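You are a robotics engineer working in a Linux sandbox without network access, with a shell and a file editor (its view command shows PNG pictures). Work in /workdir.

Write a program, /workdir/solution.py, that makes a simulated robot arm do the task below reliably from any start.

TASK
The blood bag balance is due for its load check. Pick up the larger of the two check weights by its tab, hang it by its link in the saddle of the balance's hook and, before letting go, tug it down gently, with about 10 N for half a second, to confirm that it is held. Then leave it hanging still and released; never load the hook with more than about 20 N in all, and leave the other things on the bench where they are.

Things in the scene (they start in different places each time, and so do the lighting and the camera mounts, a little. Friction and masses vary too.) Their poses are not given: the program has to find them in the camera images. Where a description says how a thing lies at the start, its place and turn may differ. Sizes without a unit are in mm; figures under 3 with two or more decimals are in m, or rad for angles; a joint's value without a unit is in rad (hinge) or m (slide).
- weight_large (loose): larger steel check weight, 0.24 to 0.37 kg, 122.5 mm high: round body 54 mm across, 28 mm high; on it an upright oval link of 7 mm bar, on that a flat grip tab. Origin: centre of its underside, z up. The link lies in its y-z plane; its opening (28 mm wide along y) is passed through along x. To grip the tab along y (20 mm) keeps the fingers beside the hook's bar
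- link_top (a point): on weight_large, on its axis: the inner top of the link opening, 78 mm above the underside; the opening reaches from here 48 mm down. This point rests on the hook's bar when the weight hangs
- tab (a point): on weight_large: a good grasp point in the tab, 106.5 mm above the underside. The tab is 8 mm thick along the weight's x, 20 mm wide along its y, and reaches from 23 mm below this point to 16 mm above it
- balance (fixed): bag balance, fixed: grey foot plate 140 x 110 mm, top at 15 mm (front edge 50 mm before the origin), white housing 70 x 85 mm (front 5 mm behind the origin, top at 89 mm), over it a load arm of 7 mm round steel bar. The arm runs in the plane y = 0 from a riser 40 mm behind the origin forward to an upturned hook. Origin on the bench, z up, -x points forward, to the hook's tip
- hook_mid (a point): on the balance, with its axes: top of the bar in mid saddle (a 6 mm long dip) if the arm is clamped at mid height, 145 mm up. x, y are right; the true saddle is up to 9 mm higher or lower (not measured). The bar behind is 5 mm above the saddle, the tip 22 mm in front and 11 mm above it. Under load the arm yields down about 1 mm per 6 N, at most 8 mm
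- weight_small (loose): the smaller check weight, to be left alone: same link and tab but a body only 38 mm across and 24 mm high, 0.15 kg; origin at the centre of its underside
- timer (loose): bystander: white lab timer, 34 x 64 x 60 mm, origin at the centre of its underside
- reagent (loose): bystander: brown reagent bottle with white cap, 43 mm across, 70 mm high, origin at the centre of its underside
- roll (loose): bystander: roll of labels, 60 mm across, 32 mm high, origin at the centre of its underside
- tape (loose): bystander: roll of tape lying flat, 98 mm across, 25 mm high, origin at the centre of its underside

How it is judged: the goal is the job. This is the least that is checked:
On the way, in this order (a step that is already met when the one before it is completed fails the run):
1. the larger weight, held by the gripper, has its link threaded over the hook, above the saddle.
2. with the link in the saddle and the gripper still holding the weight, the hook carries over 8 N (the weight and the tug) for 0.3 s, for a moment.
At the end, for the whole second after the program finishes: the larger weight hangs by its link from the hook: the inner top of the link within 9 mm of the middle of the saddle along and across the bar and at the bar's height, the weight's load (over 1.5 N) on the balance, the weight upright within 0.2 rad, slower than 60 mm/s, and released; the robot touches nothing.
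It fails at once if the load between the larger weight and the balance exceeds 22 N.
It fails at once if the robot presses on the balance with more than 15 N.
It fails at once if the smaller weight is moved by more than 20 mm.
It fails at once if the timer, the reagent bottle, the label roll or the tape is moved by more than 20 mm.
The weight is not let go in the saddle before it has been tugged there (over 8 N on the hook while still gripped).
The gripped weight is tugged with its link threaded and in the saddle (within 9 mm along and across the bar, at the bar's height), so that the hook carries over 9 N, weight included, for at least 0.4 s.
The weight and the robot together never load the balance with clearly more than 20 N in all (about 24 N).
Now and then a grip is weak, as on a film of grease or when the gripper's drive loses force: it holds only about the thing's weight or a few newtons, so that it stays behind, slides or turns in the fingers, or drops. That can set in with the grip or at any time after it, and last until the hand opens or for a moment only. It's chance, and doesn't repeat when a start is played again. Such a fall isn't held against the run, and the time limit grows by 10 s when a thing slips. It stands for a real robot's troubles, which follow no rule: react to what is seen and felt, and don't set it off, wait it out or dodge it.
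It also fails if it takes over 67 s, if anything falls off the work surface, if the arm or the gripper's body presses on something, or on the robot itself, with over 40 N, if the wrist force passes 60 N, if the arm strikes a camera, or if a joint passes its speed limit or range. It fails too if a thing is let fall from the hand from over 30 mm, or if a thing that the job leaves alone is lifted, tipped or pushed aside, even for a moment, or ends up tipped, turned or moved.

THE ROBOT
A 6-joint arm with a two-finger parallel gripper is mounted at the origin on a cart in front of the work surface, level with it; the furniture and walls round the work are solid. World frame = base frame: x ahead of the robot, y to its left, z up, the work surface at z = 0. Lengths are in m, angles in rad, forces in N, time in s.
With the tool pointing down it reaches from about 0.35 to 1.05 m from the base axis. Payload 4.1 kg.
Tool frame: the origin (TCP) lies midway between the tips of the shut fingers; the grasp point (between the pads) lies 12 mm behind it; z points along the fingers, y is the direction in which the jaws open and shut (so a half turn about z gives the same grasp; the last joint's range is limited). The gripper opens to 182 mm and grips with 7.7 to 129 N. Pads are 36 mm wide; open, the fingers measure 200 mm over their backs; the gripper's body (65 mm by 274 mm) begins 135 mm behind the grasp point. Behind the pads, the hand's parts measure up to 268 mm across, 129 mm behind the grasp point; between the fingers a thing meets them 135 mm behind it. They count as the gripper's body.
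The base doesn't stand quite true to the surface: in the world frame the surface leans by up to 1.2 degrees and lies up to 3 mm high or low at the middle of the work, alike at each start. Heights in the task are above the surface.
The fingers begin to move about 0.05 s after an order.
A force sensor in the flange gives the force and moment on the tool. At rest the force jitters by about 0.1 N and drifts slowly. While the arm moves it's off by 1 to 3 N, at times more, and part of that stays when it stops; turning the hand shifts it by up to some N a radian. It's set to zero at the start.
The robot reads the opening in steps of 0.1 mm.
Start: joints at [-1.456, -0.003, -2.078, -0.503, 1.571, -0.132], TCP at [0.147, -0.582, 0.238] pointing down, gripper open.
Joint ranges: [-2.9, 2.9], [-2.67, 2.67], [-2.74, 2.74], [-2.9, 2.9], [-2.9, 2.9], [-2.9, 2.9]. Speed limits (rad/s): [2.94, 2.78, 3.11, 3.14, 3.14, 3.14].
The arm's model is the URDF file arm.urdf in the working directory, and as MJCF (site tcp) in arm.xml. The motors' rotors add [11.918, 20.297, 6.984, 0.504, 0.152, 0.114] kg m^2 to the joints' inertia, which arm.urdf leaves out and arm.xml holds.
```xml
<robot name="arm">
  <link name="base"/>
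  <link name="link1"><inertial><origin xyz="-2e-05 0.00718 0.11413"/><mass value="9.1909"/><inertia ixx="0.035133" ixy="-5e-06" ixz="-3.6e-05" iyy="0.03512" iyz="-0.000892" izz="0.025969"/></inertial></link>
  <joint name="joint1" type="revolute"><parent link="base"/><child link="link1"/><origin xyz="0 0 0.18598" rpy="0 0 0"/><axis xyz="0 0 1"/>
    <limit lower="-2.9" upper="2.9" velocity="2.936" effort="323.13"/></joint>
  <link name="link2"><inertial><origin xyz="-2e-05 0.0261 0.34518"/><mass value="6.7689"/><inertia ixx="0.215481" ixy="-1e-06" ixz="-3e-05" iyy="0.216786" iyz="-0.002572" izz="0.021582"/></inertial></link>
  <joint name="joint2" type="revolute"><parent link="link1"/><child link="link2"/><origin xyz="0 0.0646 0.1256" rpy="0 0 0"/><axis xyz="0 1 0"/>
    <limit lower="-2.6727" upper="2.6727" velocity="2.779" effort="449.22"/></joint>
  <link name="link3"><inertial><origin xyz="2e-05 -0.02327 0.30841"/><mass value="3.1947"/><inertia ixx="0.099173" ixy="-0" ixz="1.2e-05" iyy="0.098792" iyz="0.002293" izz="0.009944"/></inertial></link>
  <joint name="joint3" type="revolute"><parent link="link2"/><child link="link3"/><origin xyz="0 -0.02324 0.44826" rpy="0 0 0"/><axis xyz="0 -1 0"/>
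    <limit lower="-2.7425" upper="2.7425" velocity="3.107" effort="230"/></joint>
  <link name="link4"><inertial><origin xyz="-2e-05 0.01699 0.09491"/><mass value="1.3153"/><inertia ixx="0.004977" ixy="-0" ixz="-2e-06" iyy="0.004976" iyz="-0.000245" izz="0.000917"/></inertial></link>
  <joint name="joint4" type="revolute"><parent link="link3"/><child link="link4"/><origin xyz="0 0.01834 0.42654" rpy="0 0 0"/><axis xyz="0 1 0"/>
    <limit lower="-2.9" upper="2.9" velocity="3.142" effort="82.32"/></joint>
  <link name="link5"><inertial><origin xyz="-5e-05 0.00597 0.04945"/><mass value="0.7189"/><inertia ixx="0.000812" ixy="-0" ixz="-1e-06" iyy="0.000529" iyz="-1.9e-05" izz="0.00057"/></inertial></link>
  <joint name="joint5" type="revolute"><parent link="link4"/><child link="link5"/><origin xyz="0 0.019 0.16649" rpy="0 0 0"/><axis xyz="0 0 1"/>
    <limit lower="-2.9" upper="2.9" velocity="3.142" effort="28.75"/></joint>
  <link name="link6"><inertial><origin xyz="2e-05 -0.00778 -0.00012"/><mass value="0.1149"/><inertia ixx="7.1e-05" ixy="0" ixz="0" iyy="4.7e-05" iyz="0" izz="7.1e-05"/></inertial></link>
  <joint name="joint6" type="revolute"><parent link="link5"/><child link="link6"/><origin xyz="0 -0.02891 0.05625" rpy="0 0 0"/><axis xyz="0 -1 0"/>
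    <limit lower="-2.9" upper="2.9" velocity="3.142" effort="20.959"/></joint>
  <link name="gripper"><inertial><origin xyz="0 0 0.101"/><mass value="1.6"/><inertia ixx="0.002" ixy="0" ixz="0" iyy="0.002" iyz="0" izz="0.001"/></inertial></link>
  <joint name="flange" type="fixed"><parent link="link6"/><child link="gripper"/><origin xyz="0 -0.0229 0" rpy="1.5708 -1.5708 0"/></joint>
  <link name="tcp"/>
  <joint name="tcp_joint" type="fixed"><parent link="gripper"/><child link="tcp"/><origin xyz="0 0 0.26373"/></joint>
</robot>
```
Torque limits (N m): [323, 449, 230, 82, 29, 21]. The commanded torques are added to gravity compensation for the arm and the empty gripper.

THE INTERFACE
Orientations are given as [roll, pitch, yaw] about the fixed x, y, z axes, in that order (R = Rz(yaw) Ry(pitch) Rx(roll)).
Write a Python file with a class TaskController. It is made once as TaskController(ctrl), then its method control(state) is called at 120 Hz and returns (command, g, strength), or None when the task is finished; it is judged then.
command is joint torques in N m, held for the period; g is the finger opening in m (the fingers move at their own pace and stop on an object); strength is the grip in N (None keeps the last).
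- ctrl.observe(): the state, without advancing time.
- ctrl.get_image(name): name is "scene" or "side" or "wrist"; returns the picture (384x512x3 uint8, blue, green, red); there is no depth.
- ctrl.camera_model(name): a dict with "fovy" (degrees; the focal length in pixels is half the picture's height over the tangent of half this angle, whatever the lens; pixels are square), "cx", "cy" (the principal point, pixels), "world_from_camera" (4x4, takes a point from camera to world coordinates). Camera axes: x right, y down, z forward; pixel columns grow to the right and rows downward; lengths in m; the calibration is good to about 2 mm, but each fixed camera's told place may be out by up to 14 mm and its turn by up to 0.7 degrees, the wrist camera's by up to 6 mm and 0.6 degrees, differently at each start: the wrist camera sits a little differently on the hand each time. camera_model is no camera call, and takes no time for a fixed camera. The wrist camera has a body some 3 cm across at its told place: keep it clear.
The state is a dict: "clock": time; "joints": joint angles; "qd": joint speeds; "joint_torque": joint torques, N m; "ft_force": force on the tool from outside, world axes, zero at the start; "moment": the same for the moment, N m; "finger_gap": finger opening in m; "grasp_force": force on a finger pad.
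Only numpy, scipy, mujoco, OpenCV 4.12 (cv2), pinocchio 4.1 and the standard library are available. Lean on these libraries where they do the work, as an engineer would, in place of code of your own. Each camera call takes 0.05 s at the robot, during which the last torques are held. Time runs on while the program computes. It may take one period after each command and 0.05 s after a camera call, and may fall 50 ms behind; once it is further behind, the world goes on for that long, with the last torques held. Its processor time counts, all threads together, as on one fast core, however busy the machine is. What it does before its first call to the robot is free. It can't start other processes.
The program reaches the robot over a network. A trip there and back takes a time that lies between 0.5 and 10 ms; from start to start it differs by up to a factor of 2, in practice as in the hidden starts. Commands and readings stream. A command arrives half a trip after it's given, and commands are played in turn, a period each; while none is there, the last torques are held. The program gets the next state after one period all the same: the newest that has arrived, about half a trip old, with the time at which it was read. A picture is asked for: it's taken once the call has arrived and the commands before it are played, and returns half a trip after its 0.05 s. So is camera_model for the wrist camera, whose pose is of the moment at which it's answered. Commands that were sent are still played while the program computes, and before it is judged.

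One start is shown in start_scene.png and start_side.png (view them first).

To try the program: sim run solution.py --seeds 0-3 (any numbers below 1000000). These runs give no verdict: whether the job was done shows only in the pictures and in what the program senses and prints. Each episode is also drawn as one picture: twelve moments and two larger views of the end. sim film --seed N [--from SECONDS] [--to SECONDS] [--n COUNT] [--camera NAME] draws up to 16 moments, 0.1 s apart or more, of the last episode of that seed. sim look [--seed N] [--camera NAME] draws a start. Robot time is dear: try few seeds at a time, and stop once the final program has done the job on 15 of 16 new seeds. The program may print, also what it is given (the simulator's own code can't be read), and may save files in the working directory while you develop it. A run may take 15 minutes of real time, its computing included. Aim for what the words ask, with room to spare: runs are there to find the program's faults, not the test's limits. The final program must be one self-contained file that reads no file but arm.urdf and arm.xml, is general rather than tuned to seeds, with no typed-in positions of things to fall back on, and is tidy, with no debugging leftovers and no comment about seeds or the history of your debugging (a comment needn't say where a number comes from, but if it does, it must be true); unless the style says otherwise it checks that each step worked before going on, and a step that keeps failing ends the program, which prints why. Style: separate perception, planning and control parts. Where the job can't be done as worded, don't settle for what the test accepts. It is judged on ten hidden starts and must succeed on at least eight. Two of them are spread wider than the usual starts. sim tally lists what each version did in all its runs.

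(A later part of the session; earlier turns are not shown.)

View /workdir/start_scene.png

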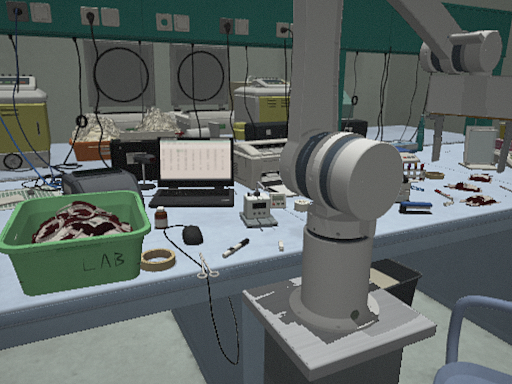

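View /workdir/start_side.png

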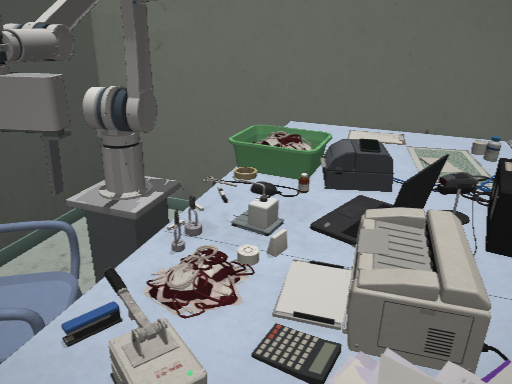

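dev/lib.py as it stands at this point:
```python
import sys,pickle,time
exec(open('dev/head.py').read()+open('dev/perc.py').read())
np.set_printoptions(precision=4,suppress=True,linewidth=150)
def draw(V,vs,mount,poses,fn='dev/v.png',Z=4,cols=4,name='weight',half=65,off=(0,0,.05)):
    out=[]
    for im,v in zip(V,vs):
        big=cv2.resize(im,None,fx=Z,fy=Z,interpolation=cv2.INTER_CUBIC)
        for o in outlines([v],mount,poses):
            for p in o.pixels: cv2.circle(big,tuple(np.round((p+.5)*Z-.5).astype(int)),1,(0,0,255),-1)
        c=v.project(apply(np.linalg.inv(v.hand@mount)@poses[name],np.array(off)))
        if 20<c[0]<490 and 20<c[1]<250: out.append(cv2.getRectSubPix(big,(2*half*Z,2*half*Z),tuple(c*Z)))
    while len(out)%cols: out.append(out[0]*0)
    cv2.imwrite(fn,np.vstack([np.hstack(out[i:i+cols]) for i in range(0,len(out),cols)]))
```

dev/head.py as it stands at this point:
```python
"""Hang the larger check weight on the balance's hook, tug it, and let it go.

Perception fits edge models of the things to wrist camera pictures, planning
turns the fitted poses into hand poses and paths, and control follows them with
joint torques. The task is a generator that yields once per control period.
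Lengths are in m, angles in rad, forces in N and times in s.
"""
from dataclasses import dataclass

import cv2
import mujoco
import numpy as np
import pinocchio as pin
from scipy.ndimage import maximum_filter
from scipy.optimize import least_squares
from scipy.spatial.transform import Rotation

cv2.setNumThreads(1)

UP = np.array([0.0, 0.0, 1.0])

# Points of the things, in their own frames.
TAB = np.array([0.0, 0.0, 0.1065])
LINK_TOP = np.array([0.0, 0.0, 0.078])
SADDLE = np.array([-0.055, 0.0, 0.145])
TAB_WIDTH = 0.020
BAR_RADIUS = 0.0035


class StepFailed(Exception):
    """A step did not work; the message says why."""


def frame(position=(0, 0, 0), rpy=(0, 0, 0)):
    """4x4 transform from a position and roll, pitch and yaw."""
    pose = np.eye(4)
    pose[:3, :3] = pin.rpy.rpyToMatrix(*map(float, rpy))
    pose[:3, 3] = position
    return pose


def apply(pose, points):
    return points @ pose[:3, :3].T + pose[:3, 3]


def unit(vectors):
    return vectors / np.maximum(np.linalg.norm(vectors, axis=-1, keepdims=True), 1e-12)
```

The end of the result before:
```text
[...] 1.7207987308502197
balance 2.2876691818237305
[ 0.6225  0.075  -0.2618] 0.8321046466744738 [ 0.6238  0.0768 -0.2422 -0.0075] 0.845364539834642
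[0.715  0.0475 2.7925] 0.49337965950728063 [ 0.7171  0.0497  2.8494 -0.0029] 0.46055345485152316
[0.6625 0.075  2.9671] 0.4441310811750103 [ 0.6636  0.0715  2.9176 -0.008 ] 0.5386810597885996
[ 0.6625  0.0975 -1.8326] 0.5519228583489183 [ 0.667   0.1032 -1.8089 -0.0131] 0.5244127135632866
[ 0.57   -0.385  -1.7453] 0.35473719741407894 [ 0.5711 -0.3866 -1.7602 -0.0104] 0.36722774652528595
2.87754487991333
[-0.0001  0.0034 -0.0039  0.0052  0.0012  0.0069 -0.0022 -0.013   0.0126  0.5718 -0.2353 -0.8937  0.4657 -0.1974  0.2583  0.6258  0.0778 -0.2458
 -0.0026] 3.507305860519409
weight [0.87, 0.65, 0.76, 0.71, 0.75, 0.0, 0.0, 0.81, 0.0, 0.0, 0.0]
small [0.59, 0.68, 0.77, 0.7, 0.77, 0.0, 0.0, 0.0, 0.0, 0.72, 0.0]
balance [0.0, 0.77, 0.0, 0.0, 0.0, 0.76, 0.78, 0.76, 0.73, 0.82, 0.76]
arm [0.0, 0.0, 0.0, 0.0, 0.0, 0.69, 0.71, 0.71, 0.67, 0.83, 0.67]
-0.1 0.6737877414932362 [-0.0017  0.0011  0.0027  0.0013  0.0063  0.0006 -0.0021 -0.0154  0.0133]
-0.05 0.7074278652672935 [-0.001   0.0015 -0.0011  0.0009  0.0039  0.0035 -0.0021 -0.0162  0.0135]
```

```bash
cd /workdir && sed -i 's/^from scipy.ndimage import/from scipy.interpolate import CubicSpline\nfrom scipy.ndimage import/; /^from dataclasses/,+1d; /^from scipy.spatial/d' dev/head.py && cat > dev/scene.py <<'E'


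class Scene:
    """What is known of the camera's mount, the bench and the things on it."""

    AREA = (0.28, -0.55), (0.82, 0.32)  # the part of the bench that is searched
    MIDDLE = np.array([0.55, -0.10, 0.0])
    HALF_TURN = np.radians(np.arange(0, 180, 15))
    FULL_TURN = np.radians(np.arange(-180, 180, 6))
    GOOD_MATCH = 0.5

    def __init__(self, mount):
        self.mount = mount
        self.bench = np.eye(4)
        self.places = {}
        self.poses = {}

    @property
    def saddle(self):
        """Frame in mid saddle, with the balance's axes."""
        return self.poses["arm"] @ frame(SADDLE)

    def standing(self, place, bench=None):
        return (self.bench if bench is None else bench) @ frame([*place[:2], 0], (0, 0, place[2]))

    def detect(self, views):
        """Find the things roughly; returns the names of those that were not found."""
        bench_map = BenchMap(views, self.mount, self.bench, *self.AREA)
        self.places = {}
        for name, yaws, least in (("balance", self.FULL_TURN, 0.6), ("weight", self.HALF_TURN, 0.42),
                                  ("small", self.HALF_TURN, 0.35)):
            free = [place for place in bench_map.search(name, yaws, 4)
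                    if all(np.linalg.norm((place - taken)[:2]) > 0.04 for taken in self.places.values())]
            scores = [match(views, self.mount, name, self.standing(place), 3) for place in free]
            if free and max(scores) > least:
                self.places[name] = free[np.argmax(scores)]
        self.poses = {name: self.standing(place) for name, place in self.places.items()}
        return [name for name in ("balance", "weight", "small") if name not in self.places]

    def refine(self, views):
        """Fit mount, bench, things and the arm's height together; returns the things that fit badly."""
        names = list(self.places)

        def bench(x):
            return frame(self.MIDDLE + x[6] * UP, (x[7], x[8], 0)) @ frame(-self.MIDDLE)

        def layout(x):
            poses = {name: self.standing(place, bench(x)) for name, place in zip(names, x[10:].reshape(-1, 3))}
            poses["arm"] = poses["balance"] @ frame(x[9] * UP)
            return self.mount @ frame(x[:3], x[3:6]), poses

        spread = [0.003] * 3 + [0.005] * 3 + [0.003, 0.012, 0.012, 0.006] + [0.02, 0.02, 0.2] * len(names)
        x = fit(views, layout, np.r_[np.zeros(10), *self.places.values()], spread, slides=(14, 6))
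        self.bench, (self.mount, self.poses) = bench(x), layout(x)
        return [name for name in ("balance", "arm", "weight")
                if match(views, self.mount, name, self.poses[name], 1) < self.GOOD_MATCH]

    def track_weight(self, views, guess, spread, slides=(6,)):
        """The weight's pose near a guess, and its match; spread is about the link's top."""
        def layout(x):
            return self.mount, {"weight": guess @ frame(LINK_TOP + x[:3], x[3:]) @ frame(-LINK_TOP)}

        pose = layout(fit(views, layout, np.zeros(6), spread, slides))[1]["weight"]
        return pose, match(views, self.mount, "weight", pose)
E
cat > dev/plan.py <<'E'


# ------------------------------------------------------------------ planning

class Arm:
    """The arm's kinematics and its dynamics without gravity."""

    ROTORS = np.array([11.918, 20.297, 6.984, 0.504, 0.152, 0.114])

    def __init__(self):
        self.model = pin.buildModelFromUrdf("arm.urdf")
        self.model.armature[:] = self.ROTORS
        self.model.gravity.setZero()
        self.data = self.model.createData()
        self.tcp = self.model.getFrameId("tcp")

    def pose(self, joints):
        pin.framesForwardKinematics(self.model, self.data, joints)
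        return self.data.oMf[self.tcp].homogeneous.copy()

    def joint_step(self, joints, twist):
        jacobian = pin.computeFrameJacobian(self.model, self.data, joints, self.tcp, pin.LOCAL_WORLD_ALIGNED)
        return np.linalg.solve(jacobian.T @ jacobian + 1e-6 * np.eye(6), jacobian.T @ twist)

    def solve(self, goal, joints):
        """The joints near the given ones that put the hand at goal."""
        for _ in range(20):
            pose = self.pose(joints)
            error = np.r_[(goal - pose)[:3, 3], pin.log3(goal[:3, :3] @ pose[:3, :3].T)]
            if np.abs(error).max() < 1e-6:
                if np.all(np.abs(joints) < self.model.upperPositionLimit - 0.05):
                    return joints
                break
            joints = joints + self.joint_step(joints, error)
        raise OutOfReach(f"the hand cannot reach {np.round(goal[:3, 3], 3)}")

    def torques(self, joints, speeds, accelerations):
        return pin.rnea(self.model, self.data, joints, speeds, accelerations).copy()


def curve(start, end, via=None, count=25):
    """Points from start to end, on a line or on a parabola that bends toward via."""
    s = np.linspace(0, 1, count)[:, None]
    via = (start + end) / 2 if via is None else via
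    return (1 - s) ** 2 * start + 2 * s * (1 - s) * via + s ** 2 * end


class Trajectory:
    """A minimum-jerk move of the hand along a curve, as joint motion."""

    JOINT_SPEED = 2.1
    JOINT_ACCELERATION = np.array([4, 4, 5, 8, 10, 12])

    def __init__(self, arm, joints, goal, speed, via=None):
        start = arm.pose(joints)
        turn = pin.log3(start[:3, :3].T @ goal[:3, :3])
        points = curve(start[:3, 3], goal[:3, 3], via)
        shares, path = np.linspace(0, 1, len(points)), []
        for share, point in zip(shares, points):
            pose = frame(point)
            pose[:3, :3] = start[:3, :3] @ pin.exp3(share * turn)
            joints = arm.solve(pose, joints)
            path.append(joints)
        self.path = CubicSpline(shares, path)
        rate = np.abs(self.path(shares, 1)).max(axis=0)
        length = np.linalg.norm(np.diff(points, axis=0), axis=1).sum()
        self.duration = max(0.35, 1.875 * length / speed, 1.875 * rate.max() / self.JOINT_SPEED,
                            np.sqrt(5.8 * rate / self.JOINT_ACCELERATION).max())

    def at(self, time):
        """Joint angles, speeds and accelerations."""
        u = min(1.0, time / self.duration)
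        s = u ** 3 * (10 - 15 * u + 6 * u * u)
        ds = 30 * (u * (1 - u) / self.duration) ** 2 * self.duration
        dds = 60 * u * (1 - u) * (1 - 2 * u) / self.duration ** 2
        slope = self.path(s, 1)
        return self.path(s), slope * ds, slope * dds + self.path(s, 2) * ds ** 2


def heading(pose):
    return np.arctan2(pose[1, 0], pose[0, 0])


def bearing(point):
    return np.arctan2(point[1], point[0])


def hand_down(position, yaw, tilt=0.0):
    return frame(position, (np.pi, 0, yaw)) @ frame(rpy=(0, tilt, 0))


def view_pose(mount, target, yaw, tilt, distance):
    """The hand's pose that has the target straight along the fingers from the camera."""
    return hand_down(target, yaw, tilt) @ frame(-mount[:3, 3] - distance * UP)


def facing(weight, yaw):
    """Of a weight's two like poses, half a turn apart, the one that is headed nearer to yaw."""
    return weight if np.cos(heading(weight) - yaw) >= 0 else weight @ frame(rpy=(0, 0, np.pi))


def raised(pose, height):
    return frame(height * UP) @ pose


def detour(start, end, scene):
    """A via point for carrying the weight level past the balance and the small weight, or None."""
    posts = [(apply(scene.poses["arm"], np.array([x, 0, 0]))[:2], radius)
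             for x, radius in ((-0.045, 0.004), (-0.02, 0.02), (0.04, 0.06))]
    if "small" in scene.poses:
        posts.append((scene.poses["small"][:2, 3], 0.022))
    vias = [(start + end) / 2 + [dx, dy, 0] for dx in np.arange(-0.3, 0.31, 0.03) for dy in np.arange(-0.3, 0.31, 0.03)]
    paths = np.array([curve(start, end, via)[:, :2] for via in vias])
    cost = np.linalg.norm(np.diff(paths, axis=1), axis=2).sum(axis=1)
    for centre, radius in posts:
        room = np.linalg.norm(paths - centre, axis=2) - radius - BODY_RADIUS
        cost[room.min(axis=1) < np.clip(room[0, [0, -1]].min() - 0.001, 0.005, 0.02)] = np.inf
    cost[np.linalg.norm(paths, axis=2).min(axis=1) < min(0.38, np.hypot(*start[:2]) - 0.005)] = np.inf
    return vias[cost.argmin()] if np.isfinite(cost.min()) else None


# ------------------------------------------------------------------- control

class Robot:
    """Joint servo and the motions built on it; the motions are generators."""

    PERIOD = 1 / 120
    BANDWIDTH = np.array([22, 22, 22, 26, 28, 28])
    DRY_FRICTION = np.array([28.2, 22.8, 18.0, 5.45, 2.0, 1.13])
    VISCOUS_FRICTION = np.array([34, 30, 16, 2.2, 1.0, 0.5])

    def __init__(self, ctrl, arm):
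        self.ctrl, self.arm = ctrl, arm
        self.state = ctrl.observe()
        self.lens = ctrl.camera_model("wrist")
        self.target = self.state["joints"].copy()
        self.speeds, self.accelerations, self.integral = np.zeros((3, 6))
        self.force = np.zeros(3)
        self.opening, self.strength = OPEN_WIDE, GRIP_FORCE
        self.parked = False

    @property
    def clock(self):
        return self.state["clock"]

    @property
    def gap(self):
        return self.state["finger_gap"]

    @property
    def hand(self):
        return self.arm.pose(self.state["joints"])

    def sense(self, state):
        self.state = state
        self.force = self.force + 0.35 * (state["ft_force"] - self.force)

    def command(self):
        if self.parked:
            return np.zeros(6), self.opening, self.strength
        joints, w = self.state["joints"], self.BANDWIDTH
        error = self.target - joints
        self.integral = 0.99 * self.integral + 4 * w * w * error * self.PERIOD
        wanted = self.accelerations + w * w * error + 1.6 * w * (self.speeds - self.state["qd"]) + self.integral
        friction = self.DRY_FRICTION * np.tanh((self.speeds + 10 * error) / 0.005) + self.VISCOUS_FRICTION * self.speeds
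        torques = self.arm.torques(joints, self.speeds, wanted) + friction
        return np.clip(torques, -self.arm.model.effortLimit, self.arm.model.effortLimit), self.opening, self.strength

    def wait(self, duration):
        self.speeds, self.accelerations = np.zeros((2, 6))
        end = self.clock + duration
        while self.clock < end:
            yield

    def park(self):
        """Leave the resting arm to its friction for a period, so that it stays put while the program computes."""
        self.parked = True
        yield
        self.parked = False

    def move(self, goal, speed=0.7, via=None, stop=None):
        """Move the hand to goal; brakes and returns False as soon as stop() holds."""
        trajectory = Trajectory(self.arm, self.target, goal, speed, via)
        yield
        time, pace, stopping = 0.0, 1.0, False
        while time < trajectory.duration and pace > 0:
            stopping = stopping or (stop is not None and stop())
            braking = 1 / max(0.03, np.max(np.abs(self.speeds) / pace / Trajectory.JOINT_ACCELERATION)) * stopping
            pace = max(0.0, pace - braking * self.PERIOD)
            time += pace * self.PERIOD
            self.target, speeds, accelerations = trajectory.at(time)
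            self.speeds, self.accelerations = pace * speeds, pace ** 2 * accelerations - braking * speeds
            yield
        yield from self.wait(0.03)
        return not stopping

    def drift(self, velocity):
        """Move the hand at a velocity for one period."""
        self.speeds = self.arm.joint_step(self.target, np.r_[velocity, 0, 0, 0])
        self.accelerations = np.zeros(6)
        self.target = self.target + self.speeds * self.PERIOD
        yield

    def mean_force(self, duration=0.2):
        yield from self.wait(0.1)
        readings = []
        for _ in self.wait(duration):
            readings.append(self.state["ft_force"])
            yield
        return np.mean(readings, axis=0)

    def open_fingers(self, opening):
        self.opening = opening
        for _ in self.wait(1.5):
            if abs(self.gap - opening) < 0.002:
                return
            yield
        raise StepFailed("the fingers do not open")

    def close_fingers(self):
        self.opening = 0.0
        for _ in self.wait(0.8):
            if self.state["grasp_force"] > 0.7 * self.strength:
                break
            yield
        yield from self.wait(0.15)

    def picture(self):
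        yield from self.wait(0.08)
        yield from self.park()
        image = self.ctrl.get_image("wrist")
        yield from self.park()
        return View(image, self.lens, self.hand, self.gap)
E
cat > dev/task.py <<'E'


# ---------------------------------------------------------------------- task

class TaskController:
    """Runs the job step by step and starts over from what it sees when a step fails."""

    def __init__(self, ctrl):
        self.robot = Robot(ctrl, Arm())
        self.scene = Scene(np.linalg.solve(self.robot.hand, self.robot.lens["world_from_camera"]))
        self.job = self.run()

    def control(self, state):
        self.robot.sense(state)
        try:
            next(self.job)
        except StopIteration:
            return None
        except StepFailed as failure:
            print(f"giving up: {failure}")
            return None
        return self.robot.command()

    def say(self, text):
        print(f"{self.robot.clock:5.1f} s  {text}")

    def look(self, target, yaw, tilt, distance):
        for extra in (0, 0.04, 0.08, 0.12):
            try:
                yield from self.robot.move(view_pose(self.scene.mount, target, yaw, tilt, distance + extra))
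            except OutOfReach:
                continue
            return [(yield from self.robot.picture())]
        return []

    def survey(self):
        scene, views = self.scene, []
        for x, y in ((0.52, -0.28), (0.60, 0.0)):
            views += yield from self.look([x, y, 0], 0, 0, 0.60)
        missing = scene.detect(views)
        self.say(f"{missing} {scene.places}")
        hook = apply(scene.poses["balance"], np.array([-0.02, 0, 0.11]))
        weight = apply(scene.poses["weight"], np.array([0, 0, 0.05]))
        yaw = heading(scene.poses["balance"])
        for aim in ((hook, yaw + 1.5, 0.6, 0.40), (hook, yaw, 0.0, 0.38), (hook, yaw - 1.5, 0.6, 0.40),
                    (weight, bearing(weight) - 1.2, 0.5, 0.40), (weight, bearing(weight), 0.0, 0.38)):
            views += yield from self.look(*aim)
        self.say("fit")
        bad = scene.refine(views)
        yield
        self.say(f"{bad}")

    def run(self):
        robot, scene = self.robot, self.scene
        yield from self.survey()
        saddle = facing(scene.saddle, bearing(scene.saddle[:3, 3]))
        weight = facing(scene.poses["weight"], (heading(saddle) + bearing(scene.poses["weight"][:3, 3])) / 2)
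        grasp = weight @ GRASP
        robot.opening = OPEN_FOR_TAB
        yield from robot.move(raised(grasp, 0.06))
        yield from robot.open_fingers(OPEN_FOR_TAB)
        yield from robot.move(grasp, 0.15)
        empty = yield from robot.mean_force()
        yield from robot.close_fingers()
        self.say(f"closed {robot.gap:.4f} {robot.state['grasp_force']:.1f} {robot.force-empty}")
        yield from robot.picture()
        yield from robot.move(raised(grasp, 0.012), 0.06)
        full = yield from robot.mean_force()
        self.say(f"lifted {full - empty}")
        mg = np.clip(empty[2] - full[2], 2.35, 3.65)

        def held():
            view = yield from robot.picture()
            guess = view.hand @ np.linalg.inv(GRASP)
            pose, score = scene.track_weight([view], guess, [.003, .001, .003, .01, .1, .05])
            rel = np.linalg.solve(guess, pose)
            self.say(f"held {1000*(apply(rel, LINK_TOP)-LINK_TOP)} {pin.log3(rel[:3,:3])} {score:.2f} gap {robot.gap:.4f}")
        yield from held()

        def hanging(dx, dz):
            return saddle @ frame(np.array([dx, 0, dz]) - LINK_TOP) @ GRASP
        front = hanging(-0.040, 0.020)
        yield from robot.move(raised(grasp, front[2, 3] - grasp[2, 3]), 0.25)
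        via = detour(robot.hand[:3, 3], front[:3, 3], scene)
        yield from robot.move(front, 0.3, via)
        yield from held()
        yield from robot.move(hanging(0, 0.006), 0.08, hanging(0, 0.022)[:3, 3])
        free = yield from robot.mean_force()
        self.say(f"over {free}")
        t0, hold, touched = robot.clock, 0, False
        while hold < 0.5 and robot.clock < t0 + 5:
            load = robot.force - free
            if load[2] > 1.5 and not touched:
                touched = True
                self.say(f"touch {1000*np.linalg.solve(hanging(0,0), robot.hand)[:3,3]}")
            side = np.sign(load[:2]) * np.maximum(np.abs(load[:2]) - 0.8, 0) * 0.001
            yield from robot.drift(np.r_[np.clip(side, -.004, .004), np.clip(0.0008 * (load[2] - mg - 10), -0.007, 0.01)])
            hold += robot.PERIOD * (load[2] > mg + 9)
        self.say(f"tugged {load} {1000*np.linalg.solve(hanging(0,0), robot.hand)[:3,3]}")
        t0 = robot.clock
        while load[2] > mg + 0.3 and robot.clock < t0 + 3:
            load = robot.force - free
            side = np.sign(load[:2]) * np.maximum(np.abs(load[:2]) - 0.4, 0) * 0.001
            yield from robot.drift(np.r_[np.clip(side, -.004, .004), np.clip(0.001 * (load[2] - mg + .5), -0.007, 0.01)])
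        self.say(f"eased {load} {1000*np.linalg.solve(hanging(0,0), robot.hand)[:3,3]}")
        yield from held()
        yield from robot.open_fingers(OPEN_FOR_TAB)
        yield from robot.move(raised(robot.hand, 0.07), 0.2)
        robot.opening = OPEN_WIDE
        views = yield from self.look(apply(saddle, -0.015*UP), heading(saddle) - 0.9, 0.6, 0.38)
        views += yield from self.look(apply(saddle, -0.015*UP), heading(saddle) + 0.3, 0.0, 0.36)
        guess = saddle @ frame(-LINK_TOP)
        pose, score = scene.track_weight(views, guess, [.005, .003, .003, .05, .05, .2])
        rel = np.linalg.solve(guess, pose)
        self.say(f"hang {1000*(apply(rel, LINK_TOP)-LINK_TOP)} {pin.log3(rel[:3,:3])} {score:.2f}")
E
python - <<'E'
s=open('dev/head.py').read()
s=s.replace('''BAR_RADIUS = 0.0035
''','''BAR_RADIUS = 0.0035
BODY_RADIUS = 0.027

OPEN_WIDE = 0.18
OPEN_FOR_TAB = 0.046
GRIP_FORCE = 60.0
''').replace('''def frame(''','''class OutOfReach(StepFailed):
    """The arm cannot take a pose."""


def frame(''')
s=s.rstrip()+'''


# The hand's pose in the weight's frame when the pads are on the tab.
GRASP = frame(TAB - 0.012 * UP, (np.pi, 0, 0))


'''
open('dev/head.py','w').write(s)
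E
cat > dev/wrap.py <<'E'

import pickle as _pk
np.set_printoptions(precision=3,suppress=True,linewidth=170)
_TC=TaskController;_V=[];_vi=View.__init__
def _init(s,image,lens,hand,gap):
    _vi(s,image,lens,hand,gap);_V.append(dict(im=image,cm=lens,T=hand,gap=gap,t=_L[-1][0] if _L else 0))
View.__init__=_init
_L=[]
class TaskController(_TC):
    def control(s,st):
        try: r=_TC.control(s,st)
        except Exception:
            import traceback;print(traceback.format_exc());r=None
        _L.append(np.r_[st['clock'],s.robot.hand[:3,3],st['ft_force'],st['moment'],st['finger_gap'],st['grasp_force'],s.robot.target-st['joints']])
        if r is None or len(_L)%2400==0:
            k=int(_V[0]['im'].sum())%100000
            _pk.dump((_V,np.array(_L),dict(s.scene.__dict__)),open(f'dev/r_{k}.pkl','wb'))
            if r is None:
                sc=s.scene;print('file',k,'bench',sc.bench[:3,2],apply(sc.bench,sc.MIDDLE)[2]*1e3,'mount',sc.mount[:3,3]*1e3,'lift',1e3*(sc.poses['arm']-sc.poses['balance'])[2,3])
        return r
E
cat > dev/build.sh <<'E'
cd /workdir; cat dev/head.py dev/perc.py dev/scene.py dev/plan.py dev/task.py > solution.py; cat solution.py dev/wrap.py > dev/dbg.py
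E
sh dev/build.sh; sim run dev/dbg.py --seeds 0-2
```

```text
seed 0: ran (28.97 s, 0.72 s of it while the program computed)
  peaks (forces smoothed over 0.04 s; joint_speed as a share of its limit): {'wrist_N': 10.96, 'joint_speed': 0.66}
  printed:
      2.5 s  ['small'] {'balance': array([ 0.562, -0.002, -0.314]), 'weight': array([ 0.43 , -0.207,  2.88 ])}
     12.2 s  fit
     12.6 s  []
     14.8 s  closed 0.0196 60.0 [ 0.185 -0.092 -2.26 ]
     15.6 s  lifted [ 0.097 -0.721 -3.692]
     15.8 s  held [0. 0. 0.] [0. 0. 0.] 0.00 gap 0.0196
     18.1 s  held [-0. -0.  0.] [0. 0. 0.] 0.00 gap 0.0196
     19.6 s  over [-7.27  -2.131 -3.328]
     20.9 s  touch [-0.083 -0.407  3.836]
     22.2 s  tugged [-1.043 -0.01  13.962] [ 0.089 -0.276  6.205]
     22.8 s  eased [ 0.845 -0.864  3.879] [-0.297 -0.177  4.588]
     22.9 s  held [0. 0. 0.] [-0. -0.  0.] 0.00 gap 0.0196
     27.6 s  hang [ 0.295 -3.076 -3.656] [0.046 0.004 0.214] 0.44
    file 56238 bench [0.004 0.009 1.   ] -3.2307025481639027 mount [  72.714    5.602 -242.519] lift 5.594907769768246
seed 1: ran (28.0 s, 0.72 s of it while the program computed)
  peaks (forces smoothed over 0.04 s; joint_speed as a share of its limit): {'wrist_N': 9.38, 'joint_speed': 0.66}
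  printed:
      2.5 s  [] {'balance': array([0.517, 0.002, 0.314]), 'weight': array([ 0.375, -0.27 ,  1.309]), 'small': array([ 0.46 , -0.175,  0.   ])}
     12.7 s  fit
     13.3 s  []
     16.6 s  closed 0.0194 60.0 [-0.147  0.319  0.347]
     17.4 s  lifted [ 0.439  0.068 -2.132]
     17.6 s  held [0. 0. 0.] [-0. -0.  0.] 0.00 gap 0.0194
     20.2 s  held [ 0.  0. -0.] [0. 0. 0.] 0.00 gap 0.0194
     21.6 s  over [ 1.436  7.493 -2.462]
     22.9 s  touch [-0.052  0.108  2.858]
     24.2 s  tugged [-0.569 -0.253 11.789] [0.01  0.131 5.174]
     24.8 s  eased [0.222 0.59  2.615] [-0.436 -0.112  3.389]
     25.0 s  held [-0. -0.  0.] [0. 0. 0.] 0.00 gap 0.0194
     26.7 s  hang [-0.508  0.123 -3.576] [-0.002  0.001 -0.08 ] 0.52
    file 94161 bench [0.009 0.011 1.   ] -3.7914803306216553 mount [  70.823   12.653 -243.094] lift -1.1610817462491645
seed 2: ran (29.47 s, 0.43 s of it while the program computed)
  peaks (forces smoothed over 0.04 s; joint_speed as a share of its limit): {'wrist_N': 17.91, 'joint_speed': 0.67}
  printed:
      2.5 s  ['small'] {'balance': array([ 0.605,  0.052, -0.209]), 'weight': array([ 0.395, -0.317,  0.   ])}
     12.1 s  fit
     12.3 s  []
     14.5 s  closed 0.0194 60.0 [ 0.002  0.077 -1.82 ]
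     15.4 s  lifted [-0.664  0.679 -2.407]
     15.5 s  held [0. 0. 0.] [-0. -0.  0.] 0.00 gap 0.0194
     18.9 s  held [ 0.  0. -0.] [0. 0. 0.] 0.00 gap 0.0194
     20.3 s  over [-0.07   1.843 -3.05 ]
     21.6 s  touch [-0.095 -0.309  3.052]
     22.8 s  tugged [-0.589 -0.704 12.546] [-0.038 -0.209  5.431]
     23.5 s  eased [-0.195 -0.659  2.688] [-0.421 -0.065  3.37 ]
     23.6 s  held [ 0.  0. -0.] [0. 0. 0.] 0.00 gap 0.0194
     28.2 s  hang [0.16  1.427 0.807] [-0.034 -0.     0.068] 0.57
    file 73977 bench [0.007 0.011 1.   ] -3.1241647793649143 mount [  73.703    6.3   -246.74 ] lift -4.128691259919925
seed 0 drawn, picture: /workdir/pics/film_7_0.png
seed 1 drawn, picture: /workdir/pics/film_7_1.png
seed 2 drawn, picture: /workdir/pics/film_7_2.png
3 run
```

View /workdir/pics/film_7_0.png

```bash
cd /workdir && python - <<'E'
import pickle,cv2,numpy as np
rows=[]
for k in (56238,94161,73977):
    V,L,S=pickle.load(open(f'dev/r_{k}.pkl','rb'));print(len(V))
    rows.append(np.hstack([V[i]['im'][:275] for i in (0,1,2,4)]))
    rows.append(np.hstack([cv2.resize(V[i]['im'][130:267,192:320],(256,275),interpolation=cv2.INTER_CUBIC) for i in (-6,-5,-4,-3)]+[V[i]['im'][:275] for i in (-2,-1)]))
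cv2.imwrite('dev/v.png',np.vstack(rows))
E
```

View /workdir/dev/v.png

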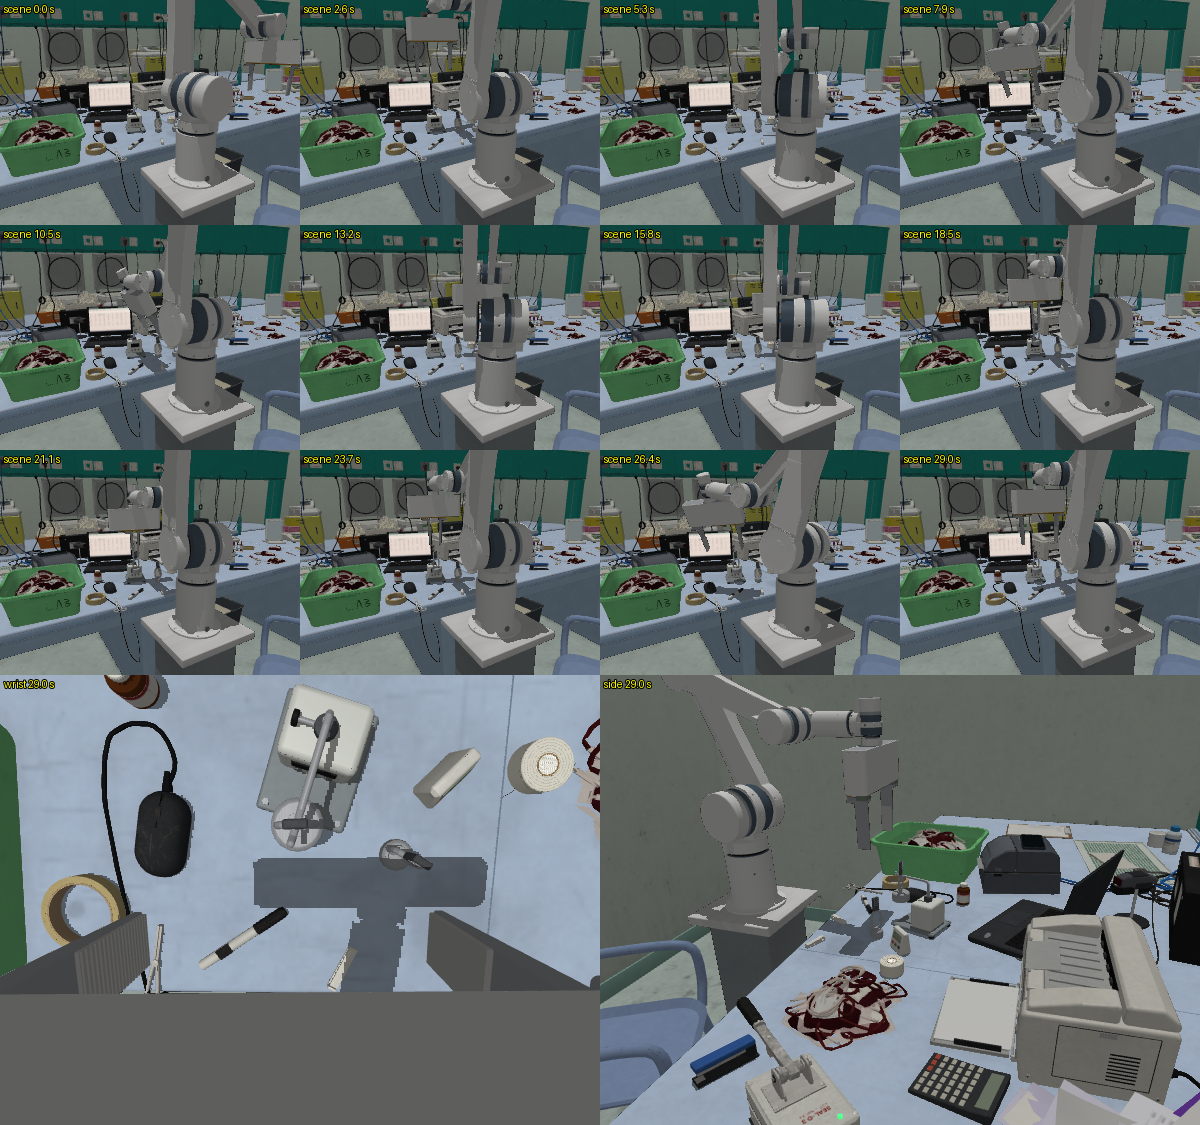

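```text
13
12
13
```

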